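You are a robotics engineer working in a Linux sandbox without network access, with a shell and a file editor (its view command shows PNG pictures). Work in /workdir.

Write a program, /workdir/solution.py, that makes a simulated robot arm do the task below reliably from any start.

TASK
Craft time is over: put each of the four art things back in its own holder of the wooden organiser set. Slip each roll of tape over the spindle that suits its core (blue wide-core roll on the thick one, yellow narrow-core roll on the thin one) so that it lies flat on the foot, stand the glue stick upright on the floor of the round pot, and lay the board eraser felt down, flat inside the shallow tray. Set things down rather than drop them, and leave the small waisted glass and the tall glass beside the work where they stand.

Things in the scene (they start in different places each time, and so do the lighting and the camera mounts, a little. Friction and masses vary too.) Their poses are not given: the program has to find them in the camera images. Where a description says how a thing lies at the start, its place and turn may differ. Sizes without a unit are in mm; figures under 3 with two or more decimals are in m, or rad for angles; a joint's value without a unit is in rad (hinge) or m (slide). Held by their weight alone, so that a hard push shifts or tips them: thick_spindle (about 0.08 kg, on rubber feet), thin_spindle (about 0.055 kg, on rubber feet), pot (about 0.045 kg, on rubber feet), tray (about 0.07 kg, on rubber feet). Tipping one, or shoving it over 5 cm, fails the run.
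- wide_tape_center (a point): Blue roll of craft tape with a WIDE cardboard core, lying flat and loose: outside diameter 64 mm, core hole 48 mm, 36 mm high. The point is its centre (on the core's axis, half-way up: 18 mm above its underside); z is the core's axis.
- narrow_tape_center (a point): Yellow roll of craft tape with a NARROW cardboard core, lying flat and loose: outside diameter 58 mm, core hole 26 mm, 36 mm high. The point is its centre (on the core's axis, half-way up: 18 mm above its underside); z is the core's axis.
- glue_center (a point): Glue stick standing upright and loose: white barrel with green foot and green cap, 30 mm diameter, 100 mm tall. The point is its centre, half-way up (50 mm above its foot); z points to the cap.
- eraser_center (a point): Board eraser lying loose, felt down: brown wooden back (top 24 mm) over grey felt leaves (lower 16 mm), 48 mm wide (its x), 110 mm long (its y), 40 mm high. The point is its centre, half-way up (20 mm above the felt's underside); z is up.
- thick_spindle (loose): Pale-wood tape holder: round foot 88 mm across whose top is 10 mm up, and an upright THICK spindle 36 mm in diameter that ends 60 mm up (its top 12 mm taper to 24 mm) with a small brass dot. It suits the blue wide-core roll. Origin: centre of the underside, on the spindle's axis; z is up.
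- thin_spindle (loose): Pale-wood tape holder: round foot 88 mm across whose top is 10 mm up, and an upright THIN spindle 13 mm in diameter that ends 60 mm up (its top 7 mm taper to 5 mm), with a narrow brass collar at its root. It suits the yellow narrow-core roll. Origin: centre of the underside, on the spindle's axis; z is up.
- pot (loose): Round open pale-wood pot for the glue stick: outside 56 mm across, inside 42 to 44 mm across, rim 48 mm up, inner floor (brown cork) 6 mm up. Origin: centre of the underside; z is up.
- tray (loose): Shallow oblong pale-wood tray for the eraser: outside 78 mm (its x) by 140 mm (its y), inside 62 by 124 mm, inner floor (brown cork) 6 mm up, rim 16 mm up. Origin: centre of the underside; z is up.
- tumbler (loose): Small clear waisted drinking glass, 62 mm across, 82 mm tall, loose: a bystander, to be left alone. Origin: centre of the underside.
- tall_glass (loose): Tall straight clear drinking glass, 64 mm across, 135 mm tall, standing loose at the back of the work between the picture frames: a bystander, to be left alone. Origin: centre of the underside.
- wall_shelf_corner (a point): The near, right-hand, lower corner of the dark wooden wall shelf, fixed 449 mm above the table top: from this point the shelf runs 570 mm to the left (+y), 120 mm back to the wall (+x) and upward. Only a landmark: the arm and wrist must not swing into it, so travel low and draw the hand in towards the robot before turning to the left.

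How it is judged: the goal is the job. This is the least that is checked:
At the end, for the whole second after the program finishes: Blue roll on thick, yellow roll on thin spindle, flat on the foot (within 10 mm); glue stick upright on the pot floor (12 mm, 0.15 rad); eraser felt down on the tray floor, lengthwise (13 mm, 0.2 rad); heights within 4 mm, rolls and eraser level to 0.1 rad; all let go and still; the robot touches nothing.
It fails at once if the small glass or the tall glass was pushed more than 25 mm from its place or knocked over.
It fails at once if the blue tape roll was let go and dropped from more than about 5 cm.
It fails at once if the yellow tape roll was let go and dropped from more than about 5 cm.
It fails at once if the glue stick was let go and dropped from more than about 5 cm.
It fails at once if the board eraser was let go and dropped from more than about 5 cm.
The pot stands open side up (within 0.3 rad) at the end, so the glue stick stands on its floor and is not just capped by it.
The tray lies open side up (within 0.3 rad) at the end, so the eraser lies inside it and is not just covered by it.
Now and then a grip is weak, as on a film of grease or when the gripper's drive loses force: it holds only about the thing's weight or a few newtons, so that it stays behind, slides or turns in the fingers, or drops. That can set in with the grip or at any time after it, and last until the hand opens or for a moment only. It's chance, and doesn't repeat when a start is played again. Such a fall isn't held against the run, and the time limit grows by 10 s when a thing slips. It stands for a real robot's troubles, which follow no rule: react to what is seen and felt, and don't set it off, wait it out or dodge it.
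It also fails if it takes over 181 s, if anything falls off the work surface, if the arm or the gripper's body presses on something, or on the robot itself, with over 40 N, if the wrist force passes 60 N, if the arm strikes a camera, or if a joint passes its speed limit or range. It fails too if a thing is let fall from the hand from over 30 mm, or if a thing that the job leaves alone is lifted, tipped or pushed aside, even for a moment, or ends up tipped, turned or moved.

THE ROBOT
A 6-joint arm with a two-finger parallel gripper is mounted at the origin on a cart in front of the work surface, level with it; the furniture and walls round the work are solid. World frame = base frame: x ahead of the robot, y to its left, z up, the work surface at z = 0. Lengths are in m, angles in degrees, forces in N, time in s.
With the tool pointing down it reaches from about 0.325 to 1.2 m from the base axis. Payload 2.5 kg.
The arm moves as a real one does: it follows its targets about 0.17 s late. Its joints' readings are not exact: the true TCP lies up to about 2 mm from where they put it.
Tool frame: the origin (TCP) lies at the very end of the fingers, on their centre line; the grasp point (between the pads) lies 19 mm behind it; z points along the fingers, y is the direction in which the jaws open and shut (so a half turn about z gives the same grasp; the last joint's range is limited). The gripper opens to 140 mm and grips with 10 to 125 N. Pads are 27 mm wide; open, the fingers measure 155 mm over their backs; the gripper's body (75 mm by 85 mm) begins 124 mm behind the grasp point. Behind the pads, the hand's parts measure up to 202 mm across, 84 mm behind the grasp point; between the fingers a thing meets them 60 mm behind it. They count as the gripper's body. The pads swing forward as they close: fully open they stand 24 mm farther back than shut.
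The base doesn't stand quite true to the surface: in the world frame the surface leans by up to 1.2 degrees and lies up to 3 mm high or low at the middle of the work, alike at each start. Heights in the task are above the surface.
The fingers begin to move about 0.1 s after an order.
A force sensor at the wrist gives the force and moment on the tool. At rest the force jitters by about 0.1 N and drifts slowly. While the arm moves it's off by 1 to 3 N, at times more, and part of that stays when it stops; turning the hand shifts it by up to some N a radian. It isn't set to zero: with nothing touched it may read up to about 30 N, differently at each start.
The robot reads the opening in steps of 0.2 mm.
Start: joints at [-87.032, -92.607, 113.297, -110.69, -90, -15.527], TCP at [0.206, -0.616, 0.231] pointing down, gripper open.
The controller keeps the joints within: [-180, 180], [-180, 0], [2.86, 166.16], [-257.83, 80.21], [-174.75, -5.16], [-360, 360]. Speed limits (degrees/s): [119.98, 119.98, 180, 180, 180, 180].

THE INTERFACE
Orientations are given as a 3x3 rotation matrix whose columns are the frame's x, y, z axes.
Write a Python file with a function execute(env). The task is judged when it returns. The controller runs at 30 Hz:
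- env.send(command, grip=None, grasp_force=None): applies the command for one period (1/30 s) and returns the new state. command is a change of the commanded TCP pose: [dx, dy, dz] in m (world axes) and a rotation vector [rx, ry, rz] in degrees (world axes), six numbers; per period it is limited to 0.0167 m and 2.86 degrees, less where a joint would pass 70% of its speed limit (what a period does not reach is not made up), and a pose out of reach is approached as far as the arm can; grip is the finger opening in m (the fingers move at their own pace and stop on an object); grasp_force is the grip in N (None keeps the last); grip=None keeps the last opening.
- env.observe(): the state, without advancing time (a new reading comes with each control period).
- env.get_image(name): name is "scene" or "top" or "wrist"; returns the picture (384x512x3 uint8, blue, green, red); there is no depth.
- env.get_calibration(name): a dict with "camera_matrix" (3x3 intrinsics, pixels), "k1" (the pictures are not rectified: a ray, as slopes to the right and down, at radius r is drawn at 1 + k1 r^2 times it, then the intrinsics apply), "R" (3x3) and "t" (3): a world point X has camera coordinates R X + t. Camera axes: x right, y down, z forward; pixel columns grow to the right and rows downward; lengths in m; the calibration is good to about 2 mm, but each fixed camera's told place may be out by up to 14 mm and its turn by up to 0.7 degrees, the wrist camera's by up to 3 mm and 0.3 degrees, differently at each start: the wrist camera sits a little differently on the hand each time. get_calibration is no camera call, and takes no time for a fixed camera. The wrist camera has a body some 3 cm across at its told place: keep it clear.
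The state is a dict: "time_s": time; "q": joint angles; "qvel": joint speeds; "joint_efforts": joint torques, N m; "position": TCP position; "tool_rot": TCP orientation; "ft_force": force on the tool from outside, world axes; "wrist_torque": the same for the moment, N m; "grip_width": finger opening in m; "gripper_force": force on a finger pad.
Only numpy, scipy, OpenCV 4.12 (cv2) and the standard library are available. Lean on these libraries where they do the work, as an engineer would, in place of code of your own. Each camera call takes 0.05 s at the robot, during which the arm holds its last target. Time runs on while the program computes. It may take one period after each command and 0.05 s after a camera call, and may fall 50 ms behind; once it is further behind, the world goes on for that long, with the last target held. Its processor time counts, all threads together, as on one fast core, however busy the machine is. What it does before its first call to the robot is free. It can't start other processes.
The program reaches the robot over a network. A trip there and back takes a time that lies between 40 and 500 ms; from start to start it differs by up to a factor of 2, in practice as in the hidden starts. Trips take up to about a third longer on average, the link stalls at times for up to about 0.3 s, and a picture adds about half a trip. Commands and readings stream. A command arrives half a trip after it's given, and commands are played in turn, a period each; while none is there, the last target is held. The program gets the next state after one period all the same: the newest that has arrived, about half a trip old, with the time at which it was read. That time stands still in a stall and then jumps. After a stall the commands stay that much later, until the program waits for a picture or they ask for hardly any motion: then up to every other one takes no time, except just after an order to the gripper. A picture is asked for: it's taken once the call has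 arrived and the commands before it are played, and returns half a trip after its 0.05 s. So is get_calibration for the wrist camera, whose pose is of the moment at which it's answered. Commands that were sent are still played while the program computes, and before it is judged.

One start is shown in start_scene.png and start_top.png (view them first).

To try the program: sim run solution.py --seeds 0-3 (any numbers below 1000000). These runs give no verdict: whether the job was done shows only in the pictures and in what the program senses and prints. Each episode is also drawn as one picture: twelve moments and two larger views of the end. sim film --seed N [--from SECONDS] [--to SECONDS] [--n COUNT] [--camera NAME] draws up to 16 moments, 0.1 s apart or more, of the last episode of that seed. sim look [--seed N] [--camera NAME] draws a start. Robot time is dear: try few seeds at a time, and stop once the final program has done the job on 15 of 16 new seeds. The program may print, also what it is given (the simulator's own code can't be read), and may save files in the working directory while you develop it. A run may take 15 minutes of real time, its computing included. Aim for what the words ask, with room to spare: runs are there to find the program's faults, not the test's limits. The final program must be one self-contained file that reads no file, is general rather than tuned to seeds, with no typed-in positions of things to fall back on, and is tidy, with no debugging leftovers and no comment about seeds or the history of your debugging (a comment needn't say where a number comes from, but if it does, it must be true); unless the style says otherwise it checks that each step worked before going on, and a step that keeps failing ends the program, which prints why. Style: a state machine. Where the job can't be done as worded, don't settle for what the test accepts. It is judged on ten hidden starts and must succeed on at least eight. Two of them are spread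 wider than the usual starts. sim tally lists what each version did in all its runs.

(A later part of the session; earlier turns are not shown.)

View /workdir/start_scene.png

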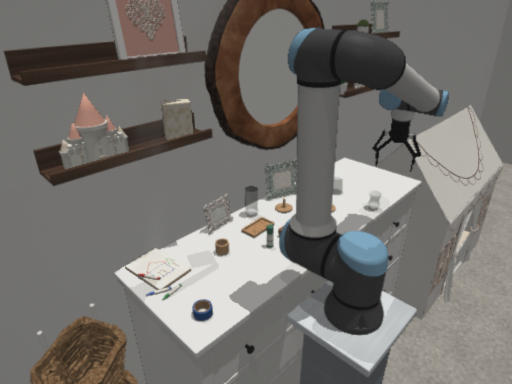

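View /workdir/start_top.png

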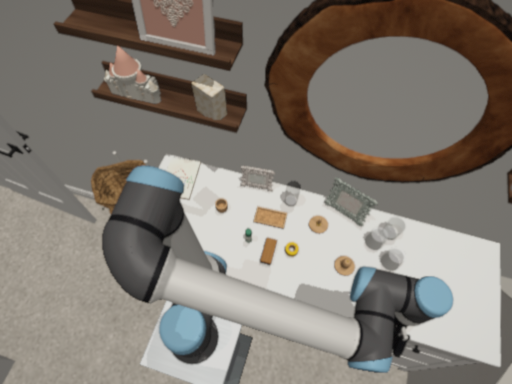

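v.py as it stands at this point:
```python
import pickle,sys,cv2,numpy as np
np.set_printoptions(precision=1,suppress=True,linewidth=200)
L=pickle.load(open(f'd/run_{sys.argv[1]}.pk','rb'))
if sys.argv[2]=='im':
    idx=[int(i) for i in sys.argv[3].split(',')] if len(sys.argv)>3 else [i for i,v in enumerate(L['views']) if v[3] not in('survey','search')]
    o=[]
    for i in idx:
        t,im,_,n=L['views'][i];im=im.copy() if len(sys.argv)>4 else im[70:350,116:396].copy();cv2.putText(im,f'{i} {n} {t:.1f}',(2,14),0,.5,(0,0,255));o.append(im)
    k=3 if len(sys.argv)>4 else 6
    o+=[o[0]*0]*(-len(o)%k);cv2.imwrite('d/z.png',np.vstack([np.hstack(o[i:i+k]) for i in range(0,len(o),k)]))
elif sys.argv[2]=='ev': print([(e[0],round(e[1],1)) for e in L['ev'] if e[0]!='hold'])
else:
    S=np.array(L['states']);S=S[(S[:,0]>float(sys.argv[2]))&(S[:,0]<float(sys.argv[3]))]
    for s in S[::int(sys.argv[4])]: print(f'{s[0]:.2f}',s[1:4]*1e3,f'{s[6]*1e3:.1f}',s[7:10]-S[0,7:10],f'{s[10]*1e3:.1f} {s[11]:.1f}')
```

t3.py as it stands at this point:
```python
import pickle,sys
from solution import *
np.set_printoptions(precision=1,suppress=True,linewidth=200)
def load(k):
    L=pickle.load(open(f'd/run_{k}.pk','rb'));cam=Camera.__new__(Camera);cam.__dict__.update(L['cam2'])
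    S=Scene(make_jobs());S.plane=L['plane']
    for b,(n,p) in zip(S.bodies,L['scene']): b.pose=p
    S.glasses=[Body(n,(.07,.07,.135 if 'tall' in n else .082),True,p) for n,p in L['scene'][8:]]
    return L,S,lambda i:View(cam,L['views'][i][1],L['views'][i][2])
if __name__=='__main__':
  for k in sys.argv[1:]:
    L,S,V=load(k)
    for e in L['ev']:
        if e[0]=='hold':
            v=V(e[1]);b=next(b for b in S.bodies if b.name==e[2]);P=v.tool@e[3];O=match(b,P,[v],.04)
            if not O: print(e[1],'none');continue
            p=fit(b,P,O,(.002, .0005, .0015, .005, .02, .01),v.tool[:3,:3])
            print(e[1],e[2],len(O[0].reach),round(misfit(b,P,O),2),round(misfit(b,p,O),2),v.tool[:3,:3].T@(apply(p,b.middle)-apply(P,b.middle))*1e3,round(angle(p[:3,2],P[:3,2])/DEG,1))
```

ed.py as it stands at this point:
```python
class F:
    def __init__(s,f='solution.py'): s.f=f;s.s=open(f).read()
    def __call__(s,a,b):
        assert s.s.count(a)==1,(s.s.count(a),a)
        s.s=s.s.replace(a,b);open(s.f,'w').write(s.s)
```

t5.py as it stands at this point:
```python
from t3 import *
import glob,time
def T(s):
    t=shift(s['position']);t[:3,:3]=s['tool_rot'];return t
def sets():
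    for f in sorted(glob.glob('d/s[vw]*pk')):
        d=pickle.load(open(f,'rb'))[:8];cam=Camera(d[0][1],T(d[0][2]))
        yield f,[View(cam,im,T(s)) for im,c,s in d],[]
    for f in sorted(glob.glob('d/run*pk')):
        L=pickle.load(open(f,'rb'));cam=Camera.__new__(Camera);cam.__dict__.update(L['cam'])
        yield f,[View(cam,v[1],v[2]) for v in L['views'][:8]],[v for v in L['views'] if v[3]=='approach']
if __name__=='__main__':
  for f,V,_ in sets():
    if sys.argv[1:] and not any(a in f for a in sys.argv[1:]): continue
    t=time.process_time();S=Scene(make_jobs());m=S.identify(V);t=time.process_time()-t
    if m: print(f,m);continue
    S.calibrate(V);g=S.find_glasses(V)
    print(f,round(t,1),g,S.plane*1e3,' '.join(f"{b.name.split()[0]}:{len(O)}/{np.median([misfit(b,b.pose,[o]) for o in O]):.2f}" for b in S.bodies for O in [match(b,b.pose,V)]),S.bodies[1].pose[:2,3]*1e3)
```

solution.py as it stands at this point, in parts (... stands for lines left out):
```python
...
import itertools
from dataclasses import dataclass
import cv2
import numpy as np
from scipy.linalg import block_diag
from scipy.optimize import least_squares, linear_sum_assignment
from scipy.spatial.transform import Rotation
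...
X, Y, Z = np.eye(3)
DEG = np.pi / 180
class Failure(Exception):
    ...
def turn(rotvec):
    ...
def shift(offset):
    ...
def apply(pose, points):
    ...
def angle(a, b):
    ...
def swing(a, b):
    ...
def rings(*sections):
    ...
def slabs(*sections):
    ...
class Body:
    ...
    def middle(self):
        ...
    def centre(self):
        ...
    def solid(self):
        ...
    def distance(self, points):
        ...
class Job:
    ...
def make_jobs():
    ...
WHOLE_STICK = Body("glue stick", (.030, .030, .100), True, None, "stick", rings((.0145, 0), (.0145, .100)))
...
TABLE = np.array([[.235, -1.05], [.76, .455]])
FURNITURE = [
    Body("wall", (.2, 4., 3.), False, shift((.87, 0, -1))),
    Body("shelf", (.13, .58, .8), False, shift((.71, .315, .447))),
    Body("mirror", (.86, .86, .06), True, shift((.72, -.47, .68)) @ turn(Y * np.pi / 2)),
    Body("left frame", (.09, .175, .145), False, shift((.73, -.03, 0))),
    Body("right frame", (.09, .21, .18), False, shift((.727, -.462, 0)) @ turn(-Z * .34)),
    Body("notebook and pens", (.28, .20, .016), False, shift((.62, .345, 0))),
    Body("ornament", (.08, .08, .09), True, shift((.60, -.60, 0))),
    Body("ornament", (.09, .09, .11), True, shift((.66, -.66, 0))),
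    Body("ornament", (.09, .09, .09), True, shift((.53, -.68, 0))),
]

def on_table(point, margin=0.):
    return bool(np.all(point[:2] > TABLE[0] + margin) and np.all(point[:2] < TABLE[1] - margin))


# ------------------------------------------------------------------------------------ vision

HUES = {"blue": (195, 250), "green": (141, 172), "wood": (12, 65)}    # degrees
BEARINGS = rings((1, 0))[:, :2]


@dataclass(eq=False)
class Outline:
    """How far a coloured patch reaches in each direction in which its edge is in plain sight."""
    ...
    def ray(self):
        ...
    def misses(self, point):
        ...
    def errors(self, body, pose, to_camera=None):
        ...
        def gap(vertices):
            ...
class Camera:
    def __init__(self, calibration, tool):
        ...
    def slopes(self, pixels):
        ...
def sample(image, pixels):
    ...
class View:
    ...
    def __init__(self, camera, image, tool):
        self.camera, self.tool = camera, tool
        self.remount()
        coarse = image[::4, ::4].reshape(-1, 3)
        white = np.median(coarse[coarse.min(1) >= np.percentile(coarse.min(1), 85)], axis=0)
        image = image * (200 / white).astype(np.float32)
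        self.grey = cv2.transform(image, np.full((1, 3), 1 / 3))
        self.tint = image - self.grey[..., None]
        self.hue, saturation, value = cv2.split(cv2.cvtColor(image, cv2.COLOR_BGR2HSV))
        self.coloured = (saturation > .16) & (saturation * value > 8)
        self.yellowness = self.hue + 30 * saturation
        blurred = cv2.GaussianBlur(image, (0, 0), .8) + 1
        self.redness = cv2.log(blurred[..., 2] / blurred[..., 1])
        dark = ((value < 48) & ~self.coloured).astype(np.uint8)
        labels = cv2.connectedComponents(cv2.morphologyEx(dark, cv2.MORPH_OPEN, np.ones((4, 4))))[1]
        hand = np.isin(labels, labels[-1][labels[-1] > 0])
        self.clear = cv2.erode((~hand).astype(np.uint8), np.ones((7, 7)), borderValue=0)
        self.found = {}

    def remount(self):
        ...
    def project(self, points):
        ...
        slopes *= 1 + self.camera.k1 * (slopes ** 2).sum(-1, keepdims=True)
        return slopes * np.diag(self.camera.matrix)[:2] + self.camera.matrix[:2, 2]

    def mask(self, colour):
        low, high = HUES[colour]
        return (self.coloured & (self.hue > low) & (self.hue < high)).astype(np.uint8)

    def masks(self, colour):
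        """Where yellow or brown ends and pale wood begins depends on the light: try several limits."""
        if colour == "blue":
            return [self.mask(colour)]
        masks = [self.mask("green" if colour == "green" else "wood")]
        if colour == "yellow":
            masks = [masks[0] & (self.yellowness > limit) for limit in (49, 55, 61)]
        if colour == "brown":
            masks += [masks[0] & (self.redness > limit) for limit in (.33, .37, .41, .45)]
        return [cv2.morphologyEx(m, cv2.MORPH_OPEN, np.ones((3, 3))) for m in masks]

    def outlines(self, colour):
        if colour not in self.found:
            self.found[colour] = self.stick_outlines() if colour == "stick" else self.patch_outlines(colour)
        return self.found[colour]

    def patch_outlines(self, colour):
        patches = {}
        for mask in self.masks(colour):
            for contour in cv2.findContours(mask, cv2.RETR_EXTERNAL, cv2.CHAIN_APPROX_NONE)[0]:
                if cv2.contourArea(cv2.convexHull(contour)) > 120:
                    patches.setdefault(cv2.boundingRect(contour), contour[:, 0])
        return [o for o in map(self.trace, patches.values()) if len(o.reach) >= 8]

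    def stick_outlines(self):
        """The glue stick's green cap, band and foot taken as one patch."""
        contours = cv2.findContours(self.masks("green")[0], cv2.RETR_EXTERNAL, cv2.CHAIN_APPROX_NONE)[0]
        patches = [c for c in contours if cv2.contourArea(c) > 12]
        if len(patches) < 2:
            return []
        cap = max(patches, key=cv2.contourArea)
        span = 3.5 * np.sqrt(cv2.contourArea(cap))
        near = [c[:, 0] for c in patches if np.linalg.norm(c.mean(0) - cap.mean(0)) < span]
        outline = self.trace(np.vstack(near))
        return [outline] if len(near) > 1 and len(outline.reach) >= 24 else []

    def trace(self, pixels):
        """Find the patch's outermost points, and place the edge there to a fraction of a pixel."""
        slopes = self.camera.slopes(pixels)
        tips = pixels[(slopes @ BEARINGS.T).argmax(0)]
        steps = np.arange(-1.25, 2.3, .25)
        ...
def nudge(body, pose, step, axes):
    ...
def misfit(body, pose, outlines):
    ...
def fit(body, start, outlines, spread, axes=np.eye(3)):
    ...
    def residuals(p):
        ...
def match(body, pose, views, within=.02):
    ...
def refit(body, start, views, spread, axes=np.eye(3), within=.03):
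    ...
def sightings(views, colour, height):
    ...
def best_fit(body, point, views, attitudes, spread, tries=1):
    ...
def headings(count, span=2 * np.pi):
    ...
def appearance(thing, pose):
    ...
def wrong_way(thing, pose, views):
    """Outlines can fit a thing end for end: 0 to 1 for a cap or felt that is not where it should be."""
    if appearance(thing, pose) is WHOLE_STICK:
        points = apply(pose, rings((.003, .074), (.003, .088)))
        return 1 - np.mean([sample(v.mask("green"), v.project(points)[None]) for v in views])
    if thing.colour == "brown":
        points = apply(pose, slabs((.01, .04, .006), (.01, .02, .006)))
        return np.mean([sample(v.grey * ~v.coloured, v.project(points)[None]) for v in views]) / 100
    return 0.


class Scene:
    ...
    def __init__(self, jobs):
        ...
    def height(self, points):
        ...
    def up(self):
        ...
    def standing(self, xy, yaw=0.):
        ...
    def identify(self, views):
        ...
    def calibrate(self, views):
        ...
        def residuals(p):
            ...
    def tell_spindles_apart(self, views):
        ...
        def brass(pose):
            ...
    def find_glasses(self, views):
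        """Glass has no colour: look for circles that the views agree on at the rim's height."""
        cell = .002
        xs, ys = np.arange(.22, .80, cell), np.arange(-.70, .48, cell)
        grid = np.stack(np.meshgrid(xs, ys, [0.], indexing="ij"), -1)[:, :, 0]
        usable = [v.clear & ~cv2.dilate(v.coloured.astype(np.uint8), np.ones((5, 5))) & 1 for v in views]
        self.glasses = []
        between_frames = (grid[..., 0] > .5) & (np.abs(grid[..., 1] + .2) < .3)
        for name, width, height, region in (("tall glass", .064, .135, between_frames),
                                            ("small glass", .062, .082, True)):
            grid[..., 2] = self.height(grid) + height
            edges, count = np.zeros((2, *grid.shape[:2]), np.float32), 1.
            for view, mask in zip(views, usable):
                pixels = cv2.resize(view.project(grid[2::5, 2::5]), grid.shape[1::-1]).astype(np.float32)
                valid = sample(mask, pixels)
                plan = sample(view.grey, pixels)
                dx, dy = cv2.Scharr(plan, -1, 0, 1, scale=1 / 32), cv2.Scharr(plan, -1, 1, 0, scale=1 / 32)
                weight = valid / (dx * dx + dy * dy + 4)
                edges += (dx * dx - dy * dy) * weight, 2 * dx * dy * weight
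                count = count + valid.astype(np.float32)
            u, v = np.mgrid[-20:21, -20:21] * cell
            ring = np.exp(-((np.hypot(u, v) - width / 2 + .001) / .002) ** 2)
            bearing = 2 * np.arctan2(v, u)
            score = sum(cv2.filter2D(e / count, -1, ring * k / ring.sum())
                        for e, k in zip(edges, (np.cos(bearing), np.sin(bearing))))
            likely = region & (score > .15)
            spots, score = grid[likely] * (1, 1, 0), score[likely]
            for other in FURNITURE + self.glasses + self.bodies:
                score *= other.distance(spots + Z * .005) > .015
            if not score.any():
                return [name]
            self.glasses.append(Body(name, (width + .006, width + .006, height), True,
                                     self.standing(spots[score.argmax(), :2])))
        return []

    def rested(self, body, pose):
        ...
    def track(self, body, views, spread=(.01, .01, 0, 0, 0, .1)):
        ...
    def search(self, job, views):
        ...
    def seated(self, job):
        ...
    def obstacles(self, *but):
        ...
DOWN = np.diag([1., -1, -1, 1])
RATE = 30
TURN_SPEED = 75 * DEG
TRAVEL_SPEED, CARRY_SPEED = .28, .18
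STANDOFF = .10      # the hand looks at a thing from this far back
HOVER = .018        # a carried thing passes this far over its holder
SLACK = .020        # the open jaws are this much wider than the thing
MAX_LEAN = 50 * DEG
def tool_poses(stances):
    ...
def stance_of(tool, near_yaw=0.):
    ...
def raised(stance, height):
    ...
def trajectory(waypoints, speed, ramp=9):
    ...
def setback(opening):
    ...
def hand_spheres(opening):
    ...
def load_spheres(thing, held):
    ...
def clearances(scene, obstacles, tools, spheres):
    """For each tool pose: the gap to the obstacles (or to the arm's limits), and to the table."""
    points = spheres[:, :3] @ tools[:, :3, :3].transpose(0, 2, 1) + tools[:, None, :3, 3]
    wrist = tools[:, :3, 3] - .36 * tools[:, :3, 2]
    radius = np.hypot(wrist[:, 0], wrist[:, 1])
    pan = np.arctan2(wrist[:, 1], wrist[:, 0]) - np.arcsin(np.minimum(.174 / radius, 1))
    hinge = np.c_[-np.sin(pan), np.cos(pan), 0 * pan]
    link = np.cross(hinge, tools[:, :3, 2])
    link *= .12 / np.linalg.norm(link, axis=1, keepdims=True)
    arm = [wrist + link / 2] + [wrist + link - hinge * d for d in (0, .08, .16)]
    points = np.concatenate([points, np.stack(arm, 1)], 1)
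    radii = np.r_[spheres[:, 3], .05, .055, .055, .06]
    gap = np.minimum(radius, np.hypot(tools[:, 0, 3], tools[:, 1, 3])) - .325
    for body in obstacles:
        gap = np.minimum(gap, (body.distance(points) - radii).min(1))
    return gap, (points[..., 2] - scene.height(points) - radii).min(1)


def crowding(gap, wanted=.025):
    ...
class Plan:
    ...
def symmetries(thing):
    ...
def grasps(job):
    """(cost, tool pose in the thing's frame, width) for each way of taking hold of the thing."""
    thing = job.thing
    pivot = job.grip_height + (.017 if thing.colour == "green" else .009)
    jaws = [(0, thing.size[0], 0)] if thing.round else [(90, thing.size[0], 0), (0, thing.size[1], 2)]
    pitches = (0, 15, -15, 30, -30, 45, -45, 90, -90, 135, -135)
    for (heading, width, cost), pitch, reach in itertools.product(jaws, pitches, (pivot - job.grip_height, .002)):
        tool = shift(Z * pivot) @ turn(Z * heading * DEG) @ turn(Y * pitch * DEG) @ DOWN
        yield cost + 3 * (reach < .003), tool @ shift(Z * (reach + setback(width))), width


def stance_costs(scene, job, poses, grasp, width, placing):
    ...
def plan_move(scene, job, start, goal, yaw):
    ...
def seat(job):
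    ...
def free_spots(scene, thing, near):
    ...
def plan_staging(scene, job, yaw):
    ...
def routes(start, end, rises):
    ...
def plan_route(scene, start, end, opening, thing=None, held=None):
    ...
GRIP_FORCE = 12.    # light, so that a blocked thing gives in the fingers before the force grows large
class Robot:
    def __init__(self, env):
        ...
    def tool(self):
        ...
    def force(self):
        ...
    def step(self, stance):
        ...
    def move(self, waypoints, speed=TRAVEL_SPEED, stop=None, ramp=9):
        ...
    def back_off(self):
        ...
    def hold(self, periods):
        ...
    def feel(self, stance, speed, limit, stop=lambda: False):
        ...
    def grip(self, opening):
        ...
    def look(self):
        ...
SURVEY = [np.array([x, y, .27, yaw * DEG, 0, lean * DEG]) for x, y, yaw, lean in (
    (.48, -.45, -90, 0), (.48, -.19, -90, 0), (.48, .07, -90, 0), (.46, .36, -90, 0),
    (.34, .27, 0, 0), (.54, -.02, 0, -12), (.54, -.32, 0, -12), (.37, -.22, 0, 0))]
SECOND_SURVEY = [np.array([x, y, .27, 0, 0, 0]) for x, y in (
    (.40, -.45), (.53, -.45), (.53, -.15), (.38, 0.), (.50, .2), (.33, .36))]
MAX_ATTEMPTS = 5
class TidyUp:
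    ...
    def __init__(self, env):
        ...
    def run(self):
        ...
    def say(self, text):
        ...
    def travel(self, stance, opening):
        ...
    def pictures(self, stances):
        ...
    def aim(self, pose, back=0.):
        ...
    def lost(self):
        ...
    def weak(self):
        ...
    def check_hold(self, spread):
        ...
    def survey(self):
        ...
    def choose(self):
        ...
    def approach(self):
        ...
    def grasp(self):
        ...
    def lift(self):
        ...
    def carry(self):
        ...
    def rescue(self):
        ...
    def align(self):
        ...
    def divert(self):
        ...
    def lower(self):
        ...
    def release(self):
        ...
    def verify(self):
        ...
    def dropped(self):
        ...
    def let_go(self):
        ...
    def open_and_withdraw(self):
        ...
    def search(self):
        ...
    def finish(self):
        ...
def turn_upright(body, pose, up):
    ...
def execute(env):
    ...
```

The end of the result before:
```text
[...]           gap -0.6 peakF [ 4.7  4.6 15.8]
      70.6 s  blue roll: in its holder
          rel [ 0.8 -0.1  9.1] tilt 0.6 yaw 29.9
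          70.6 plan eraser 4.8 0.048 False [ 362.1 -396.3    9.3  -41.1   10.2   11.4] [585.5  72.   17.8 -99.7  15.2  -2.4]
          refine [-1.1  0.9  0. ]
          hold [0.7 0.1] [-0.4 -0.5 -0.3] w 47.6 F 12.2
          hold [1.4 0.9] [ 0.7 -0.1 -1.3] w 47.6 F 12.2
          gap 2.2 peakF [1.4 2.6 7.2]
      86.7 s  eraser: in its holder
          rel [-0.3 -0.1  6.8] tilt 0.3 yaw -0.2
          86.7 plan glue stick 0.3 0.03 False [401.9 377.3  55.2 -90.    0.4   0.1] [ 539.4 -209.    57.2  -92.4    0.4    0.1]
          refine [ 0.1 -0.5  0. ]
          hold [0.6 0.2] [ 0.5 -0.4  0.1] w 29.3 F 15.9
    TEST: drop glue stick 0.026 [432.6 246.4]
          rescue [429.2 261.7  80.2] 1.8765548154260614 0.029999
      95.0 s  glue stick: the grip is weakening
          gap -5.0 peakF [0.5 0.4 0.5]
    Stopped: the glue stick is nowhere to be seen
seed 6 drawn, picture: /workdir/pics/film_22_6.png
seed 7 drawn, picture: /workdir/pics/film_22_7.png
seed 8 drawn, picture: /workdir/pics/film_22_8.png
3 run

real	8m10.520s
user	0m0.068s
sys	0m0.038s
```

```bash
cd /workdir; python3 - <<'E'
import pickle
for k in (3989,135):
    L=pickle.load(open(f'd/run_{k}.pk','rb'));print([(i,v[3],round(v[0])) for i,v in enumerate(L['views'])][8:])
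E
python3 v.py 3989 im 17,18,19,20 f; cp d/z.png d/z2.png; python3 v.py 135 im 27,28,29,35,36,37,38,39,40 f
```

View /workdir/d/z2.png

View /workdir/d/z.png

```text
[(8, 'approach', 21), (9, 'lift', 25), (10, 'search', 36), (11, 'search', 38), (12, 'search', 39), (13, 'approach', 41), (14, 'lift', 45), (15, 'align', 49), (16, 'verify', 56), (17, 'approach', 58), (18, 'lift', 62), (19, 'search', 69), (20, 'search', 70), (21, 'search', 72), (22, 'approach', 75), (23, 'lift', 79), (24, 'align', 82), (25, 'verify', 89), (26, 'approach', 91), (27, 'lift', 95), (28, 'align', 97), (29, 'verify', 102)]
[(8, 'approach', 22), (9, 'lift', 26), (10, 'search', 32), (11, 'search', 34), (12, 'search', 36), (13, 'approach', 38), (14, 'lift', 42), (15, 'align', 45), (16, 'verify', 52), (17, 'approach', 55), (18, 'lift', 59), (19, 'align', 63), (20, 'verify', 71), (21, 'approach', 73), (22, 'lift', 77), (23, 'align', 81), (24, 'verify', 87), (25, 'approach', 89), (26, 'lift', 94), (27, 'search', 105), (28, 'search', 107), (29, 'search', 108), (30, 'search', 113), (31, 'search', 115), (32, 'search', 117), (33, 'search', 119), (34, 'search', 121), (35, 'search', 123), (36, 'search', 128), (37, 'search', 131), (38, 'search', 133), (39, 'search', 135), (40, 'search', 138), (41, 'search', 140), (42, 'search', 143), (43, 'search', 145)]
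```

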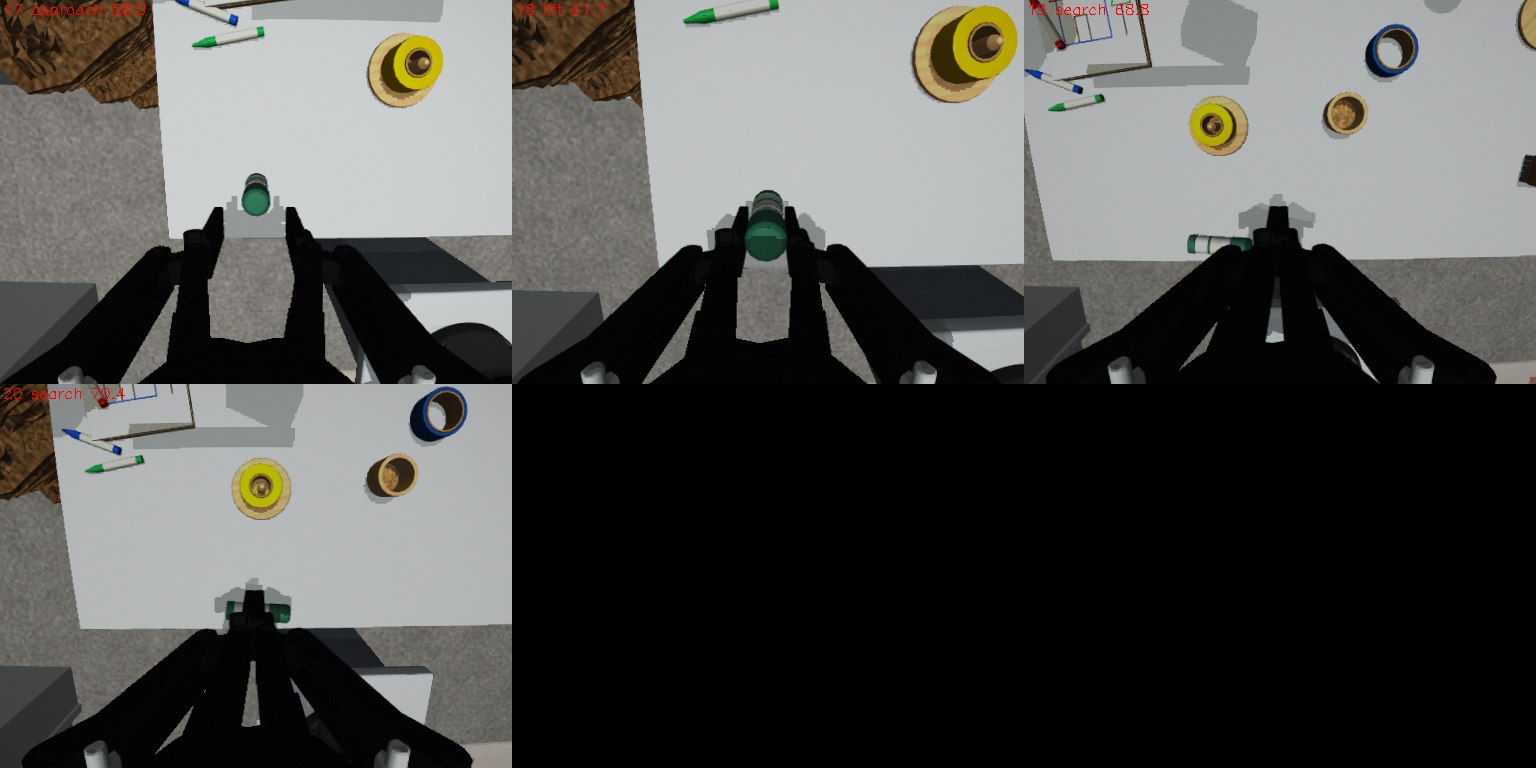

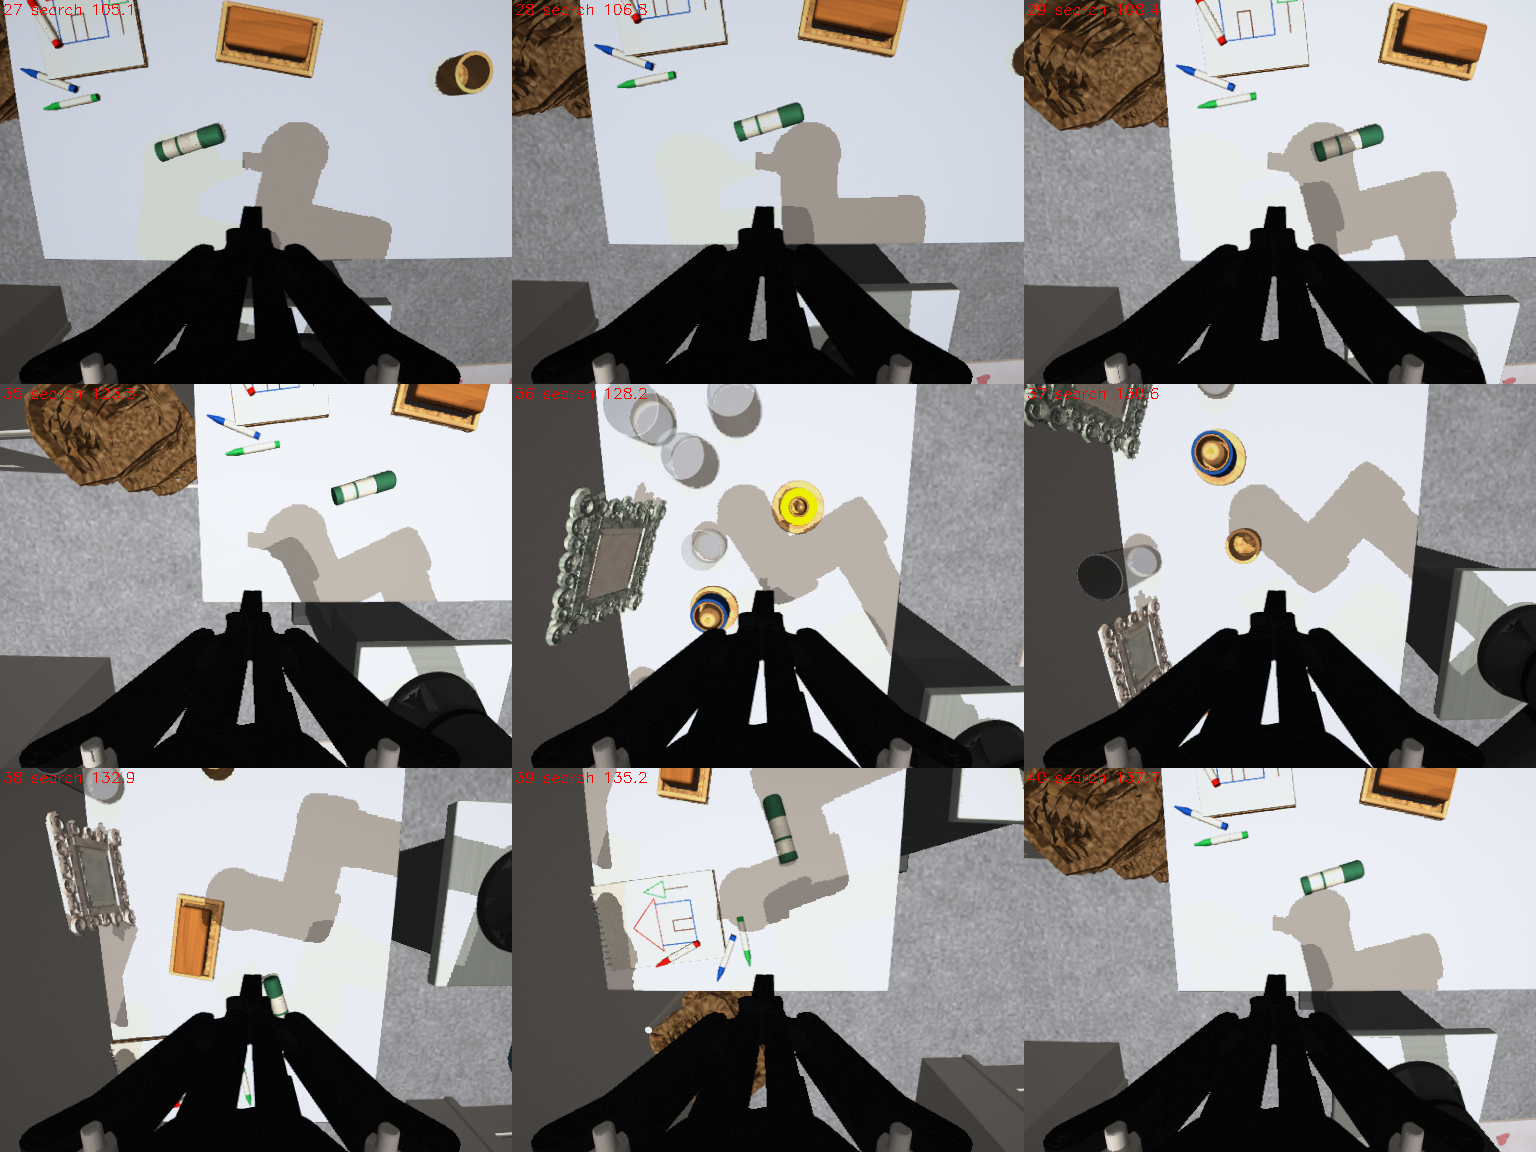

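```bash
cd /workdir; cat > t7.py <<'E'
from t3 import *
L,S,V=load(135);o=[]
for i in (27,28,29,39,25,1):
    v=V(i);g=v.coloured&(v.hue>90)&(v.hue<190)
    n,l,st,ce=cv2.connectedComponentsWithStats(g.astype(np.uint8))
    sat=(v.yellowness-v.hue)/30
    print(i,[(int(st[k,4]),np.percentile(v.hue[l==k],[10,50,90]).round().tolist(),round(float(np.median(sat[l==k])),2)) for k in range(1,n) if st[k,4]>30],len(v.outlines('stick')))
    o.append(cv2.applyColorMap(np.clip(sat*500,0,255).astype(np.uint8),cv2.COLORMAP_JET))
cv2.imwrite('d/z.png',np.vstack([np.hstack(o[:3]),np.hstack(o[3:])]))
E
python3 t7.py; cat > t8.py <<'E'
from t3 import *
import glob
for f in sorted(glob.glob('d/run*pk')):
    L,S,V=load(f[6:-3]);r=[]
    for i in (3,4):
        v=V(i);g=v.coloured&(v.hue>90)&(v.hue<190)
        n,l,st,ce=cv2.connectedComponentsWithStats(g.astype(np.uint8))
        r+=[(int(st[k,4]),int(np.median(v.hue[l==k]))) for k in range(1,n) if st[k,4]>40]
    print(f,r)
E
python3 t8.py
```

View /workdir/d/z.png

```text
27 [(46, [117.0, 128.0, 131.0], 0.43), (63, [115.0, 132.0, 134.0], 0.82), (100, [125.0, 133.0, 134.0], 0.82), (469, [138.0, 140.0, 142.0], 0.53), (52, [103.0, 137.0, 141.0], 0.43), (148, [130.0, 140.0, 142.0], 0.53)] 0
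28 [(57, [115.0, 133.0, 134.0], 0.81), (120, [132.0, 133.0, 135.0], 0.81), (460, [140.0, 141.0, 143.0], 0.53), (46, [117.0, 139.0, 142.0], 0.44), (155, [136.0, 141.0, 143.0], 0.53)] 0
29 [(40, [129.0, 133.0, 135.0], 0.39), (43, [131.0, 134.0, 135.0], 0.77), (113, [133.0, 134.0, 137.0], 0.78), (431, [142.0, 143.0, 145.0], 0.53), (47, [109.0, 139.0, 145.0], 0.43), (167, [137.0, 143.0, 145.0], 0.52)] 1
39 [(410, [141.0, 144.0, 146.0], 0.52), (51, [108.0, 141.0, 145.0], 0.46), (150, [132.0, 144.0, 146.0], 0.53), (87, [130.0, 133.0, 138.0], 0.32), (34, [116.0, 133.0, 134.0], 0.81), (79, [132.0, 134.0, 137.0], 0.75)] 1
25 [(133, [128.0, 133.0, 136.0], 0.41), (60, [120.0, 134.0, 135.0], 0.81), (54, [106.0, 131.0, 145.0], 0.28), (732, [141.0, 144.0, 146.0], 0.53), (136, [131.0, 134.0, 135.0], 0.8)] 0
1 [] 0
d/run_1151.pk [(76, 123), (75, 130), (95, 128)]
d/run_135.pk [(84, 133), (375, 143), (80, 134), (43, 134), (95, 134), (429, 143)]
d/run_1768.pk [(80, 140), (73, 136), (41, 136), (95, 136)]
d/run_2108.pk [(82, 136), (79, 135), (101, 136), (52, 149)]
d/run_290.pk [(442, 149), (83, 130), (74, 135), (456, 149), (41, 134), (96, 135)]
d/run_3557.pk [(80, 127), (414, 149), (83, 134), (41, 135), (99, 135), (446, 150)]
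d/run_3898.pk [(88, 120), (387, 150), (80, 135), (42, 135), (97, 135), (453, 150)]
d/run_3989.pk [(89, 135), (47, 151), (447, 152), (76, 136), (44, 136), (101, 136), (56, 150), (395, 152)]
d/run_8817.pk [(374, 146), (85, 134), (76, 134), (41, 135), (94, 135), (343, 147)]
```

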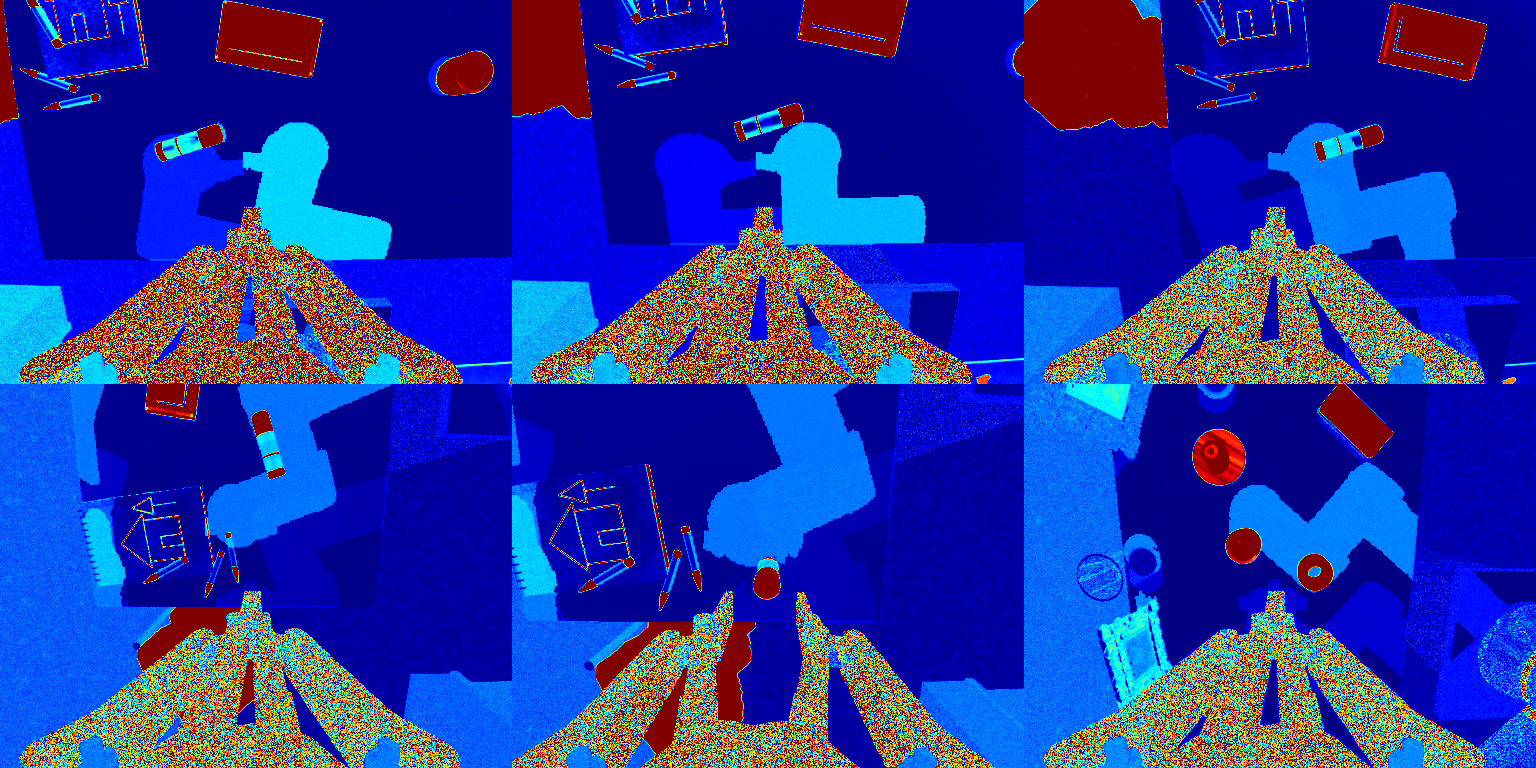

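```bash
cd /workdir; python3 - <<'E'
from ed import F
R=F()
def between(a,b,new):
    i=R.s.index(a);j=R.s.index(b,i);R(R.s[i:j],new)
R('"blue": (195, 250), "green": (141, 172), "wood": (12, 65)','"blue": (190, 255), "green": (112, 185), "wood": (8, 68)')
R("""        self.yellowness =""","""        self.vivid = self.coloured & (saturation > .28)    # more than a tinted shadow ever is
        self.yellowness =""")
between("    def masks(self, colour):","    def outlines",'''    def masks(self, colour):
        """Where one colour ends and the next begins depends on the light: try several limits."""
        faint = self.mask(colour if colour in HUES else "wood")
        masks = [faint, faint & self.vivid]
        if colour == "blue":
            return masks
        if colour == "yellow":
            masks = [faint & (self.yellowness > limit) for limit in (49, 55, 61, 66)]
        if colour == "brown":
            masks += [faint & (self.redness > limit) for limit in (.33, .37, .41, .45)]
        return [cv2.morphologyEx(m, cv2.MORPH_OPEN, np.ones((3, 3))) for m in masks]

''')
R("    # more than a tinted shadow ever is","    # leaves out tinted shadows")
between("    def stick_outlines","    def trace",'''    def stick_outlines(self):
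        """Pairs of green patches that may be the cap and the foot of a lying glue stick."""
        contours = cv2.findContours(self.masks("green")[0], cv2.RETR_EXTERNAL, cv2.CHAIN_APPROX_NONE)[0]
        patches = sorted((c for c in contours if cv2.contourArea(c) > 12), key=cv2.contourArea, reverse=True)
        outlines = []
        for cap, foot in itertools.combinations(patches, 2):
            size = np.sqrt(cv2.contourArea(cap))
            if size > 12 and np.linalg.norm(cap.mean(0) - foot.mean(0)) < 3.5 * size:
                outlines.append(self.trace(np.vstack([cap, foot])[:, 0]))
        return [o for o in outlines if len(o.reach) >= 24]

''')
R("cv2.dilate(v.coloured.astype(np.uint8)","cv2.dilate(v.vivid.astype(np.uint8)")
R("v.grey * ~v.coloured","v.grey * ~v.vivid")
R("gap = np.minimum(radius, np.hypot(tools[:, 0, 3], tools[:, 1, 3])) - .325","gap = np.minimum(radius - .325, np.hypot(tools[:, 0, 3], tools[:, 1, 3]) - .27)")
R("(0, 15, -15, 30, -30, 45, -45, 90, -90, 135, -135)","[0] + [sign * p for p in (15, 30, 45, 65, 90, 115, 135) for sign in (1, -1)]")
E
cat > t9.py <<'E'
from t3 import *
import time
for k,idx,j in ((135,(27,28,29),3),(135,range(30,36),3),(135,range(36,44),3),(3989,(19,20,21),3),(3989,(10,11,12),1),(2108,(10,11,12),3),(3557,(10,11,12),2),(8817,(10,11,12),3)):
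    L,S,V=load(k);job=S.jobs[j];W=[V(i) for i in idx];t=time.process_time();ok=S.search(job,W);t1=time.process_time()
    print(k,ok,job.thing.centre*1e3,job.thing.pose[:3,2]*100,round(t1-t,1),end=' ')
    p=plan_move(S,job,job.thing.pose,seat(job),0) or plan_staging(S,job,0)
    print(p and (round(p.cost,1),p.staging,stance_of(p.start@p.grasp)*[1e3,1e3,1e3,57,57,57],stance_of(p.goal@p.grasp)*[1e3,1e3,1e3,57,57,57]),round(time.process_time()-t1,1))
# random fallen poses: how often is there a plan?
rng=np.random.default_rng(0)
for j in range(4):
  n=[0,0,0];ts=[]
  for k in (135,3989,2108,3557,8817,1768):
    L,S,V=load(k);job=S.jobs[j];th=job.thing
    for _ in range(6):
        while True:
            xy=rng.uniform((.3,-.5),(.64,.35));th.pose=S.rested(th,S.standing(xy,rng.uniform(0,6.3))@turn(Y*np.pi/2)@shift(-th.middle))
            if min(b.distance(apply(th.pose,np.vstack([th.solid,th.middle,th.middle/2,th.middle*1.5]))).min() for b in S.obstacles(th))>.003 and np.hypot(*xy)>.33: break
        t=time.process_time();p=plan_move(S,job,th.pose,seat(job),0) or plan_staging(S,job,0);ts.append(time.process_time()-t)
        n[2 if not p else int(p.staging)]+=1
  print(th.name,'direct/staged/none',n,np.round([np.median(ts),max(ts)],1))
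E
export OMP_NUM_THREADS=1; python3 t9.py; python3 t5.py
```

```text
135 True [441.1 187.1  12.2] [ 29.  -95.7   0. ] 0.4 (np.float64(13.1), False, array([447.7, 165.2,  10.1, -72.7,  42.8,  13. ]), array([ 540.4, -211.1,   73.1,  -74.6,  -42.9,  -11.5])) 0.1
135 True [441.1 187.5  12.2] [ 29.5 -95.6   0. ] 0.4 (np.float64(13.1), False, array([447.8, 165.6,  10.1, -72.5,  42.8,  13.2]), array([ 540.4, -211.1,   73.1,  -74.6,  -42.9,  -11.5])) 0.1
135 True [441.2 186.7  12.2] [ 29.3 -95.6  -0. ] 0.4 (np.float64(13.1), False, array([447.9, 164.8,  10.1, -72.6,  42.8,  13.1]), array([ 540.4, -211.1,   73.1,  -74.6,  -42.9,  -11.5])) 0.1
3989 True [275.1 157.1  13.1] [ -6.4 -99.8  -0. ] 0.2 (np.float64(12.2), True, array([272.7, 132.2,  10.2,  85.9,   0.9,  14.9]), array([380. , 305. ,  10.8, -89.5,   0.4,  -0. ])) 0.6
3989 True [ 436.7 -131.8   14. ] [  0.   0. 100.] 0.6 (np.float64(0.3), False, array([ 436.7, -131.8,    1.3,   -5.2,    0. ,   -0. ]), array([464.9, 151. ,  13. ,   0. ,   0.4,  -0. ])) 0.0
2108 True [ 355.  -381.    10.1] [-32.  -94.7   0. ] 0.3 (np.float64(23.6), False, array([ 347.7, -402.7,    8. ,   71. ,   42.4,  -14.3]), array([ 523.3, -290. ,   73. ,   89.7,  -44.6,    0.3])) 0.1
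3557 True [ 383.5 -377.1   17.1] [41.1 91.2  0. ] 6.7 (np.float64(13.5), True, array([ 379.7, -385.5,    0.9,   65.4,  -40.8,   18.4]), array([ 396.3, -379.9,    3.4,   -0.2,    0.4,  -44.7])) 0.3
8817 True [389.  251.9  11.4] [41.7 90.9 -0. ] 0.5 (np.float64(13.2), False, array([398.6, 272.7,   9.3,  65. , -40.7,  18.6]), array([ 661. , -157.9,   71.8,   59.5,   39. ,  -22.2])) 0.1
blue roll direct/staged/none [29, 6, 1] [0.2 2.1]
yellow roll direct/staged/none [32, 2, 2] [0.2 2.2]
eraser direct/staged/none [15, 15, 6] [0.2 2.5]
glue stick direct/staged/none [16, 18, 2] [0.6 2. ]
d/sv0_3898.pk 2.7 [] [-3.1  1.1  8.8] blue:7/0.27 thick:6/0.25 yellow:5/0.25 thin:3/0.22 eraser:5/0.25 tray:4/0.34 glue:2/0.04 pot:5/0.25 [542.9  29.6]
d/sv1_5900.pk 1.7 [] [-4.4 -0.8  8.2] blue:5/0.41 thick:5/0.24 yellow:6/0.31 thin:4/0.20 eraser:2/0.35 tray:2/0.39 glue:6/0.11 pot:7/0.27 [ 632.8 -318.7]
d/sv2_3947.pk 2.3 [] [-2.7 -0.6  7.5] blue:5/0.25 thick:5/0.24 yellow:7/0.32 thin:5/0.23 eraser:7/0.28 tray:3/0.24 glue:2/0.04 pot:7/0.26 [514.3 112.7]
d/sw0_5900.pk 2.5 [] [-4.4 -1.6  4.1] blue:4/0.33 thick:5/0.18 yellow:4/0.27 thin:5/0.17 eraser:3/0.28 tray:3/0.32 glue:5/0.03 pot:6/0.23 [ 633.2 -319.3]
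d/sw1_4870.pk 1.9 [] [-3.3  0.5  4.7] blue:6/0.28 thick:3/0.19 yellow:4/0.29 thin:3/0.20 eraser:3/0.29 tray:5/0.26 glue:4/0.02 pot:5/0.22 [466.2 229.3]
d/sw2_3898.pk 1.8 [] [-3.7 -2.8  7.2] blue:6/0.22 thick:5/0.26 yellow:4/0.34 thin:3/0.16 eraser:5/0.26 tray:3/0.28 glue:3/0.01 pot:6/0.21 [543.4  29.6]
d/run_1151.pk 1.8 [] [-5.6 -2.5  4.6] blue:4/0.64 thick:5/0.25 yellow:4/0.25 thin:3/0.17 eraser:3/0.27 tray:4/0.27 glue:3/0.03 pot:5/0.20 [541.5 105. ]
d/run_135.pk 3.8 [] [-5.1 -1.9  6.6] blue:4/0.39 thick:5/0.20 yellow:6/0.28 thin:3/0.19 eraser:4/0.38 tray:5/0.30 glue:3/0.04 pot:4/0.20 [ 579.8 -348.8]
d/run_1768.pk 2.5 [] [-6.1 -7.6  5. ] blue:3/0.33 thick:6/0.24 yellow:6/0.27 thin:4/0.21 eraser:4/0.34 tray:4/0.27 glue:3/0.05 pot:4/0.25 [590.1 -72.3]
d/run_2108.pk 2.3 [] [-5.1 -7.3  3.1] blue:6/0.42 thick:4/0.23 yellow:6/0.33 thin:5/0.20 eraser:4/0.26 tray:5/0.27 glue:4/0.04 pot:4/0.27 [ 635.4 -299.5]
d/run_290.pk 1.8 [] [-5.2  2.2  5.8] blue:6/0.25 thick:5/0.26 yellow:4/0.36 thin:3/0.16 eraser:3/0.27 tray:3/0.26 glue:3/0.01 pot:3/0.14 [549.1   6.2]
d/run_3557.pk 2.8 [] [-5.2 -1.6  8.2] blue:3/0.26 thick:4/0.21 yellow:5/0.28 thin:5/0.18 eraser:4/0.27 tray:5/0.33 glue:3/0.04 pot:3/0.26 [ 564.6 -315.1]
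d/run_3898.pk 1.4 [] [-5.4  0.3  6.5] blue:6/0.22 thick:5/0.30 yellow:4/0.30 thin:3/0.20 eraser:5/0.34 tray:3/0.31 glue:3/0.05 pot:6/0.30 [543.3  29.5]
d/run_3989.pk 2.5 [] [-4.2 -0.   6.9] blue:6/0.34 thick:5/0.22 yellow:4/0.29 thin:5/0.21 eraser:4/0.22 tray:4/0.27 glue:3/0.04 pot:5/0.25 [ 622.9 -335. ]
d/run_8817.pk 2.7 [] [-6.2 -4.   5.5] blue:3/0.19 thick:4/0.18 yellow:5/0.33 thin:5/0.23 eraser:6/0.31 tray:5/0.16 glue:3/0.03 pot:4/0.19 [ 601.1 -278.5]
```

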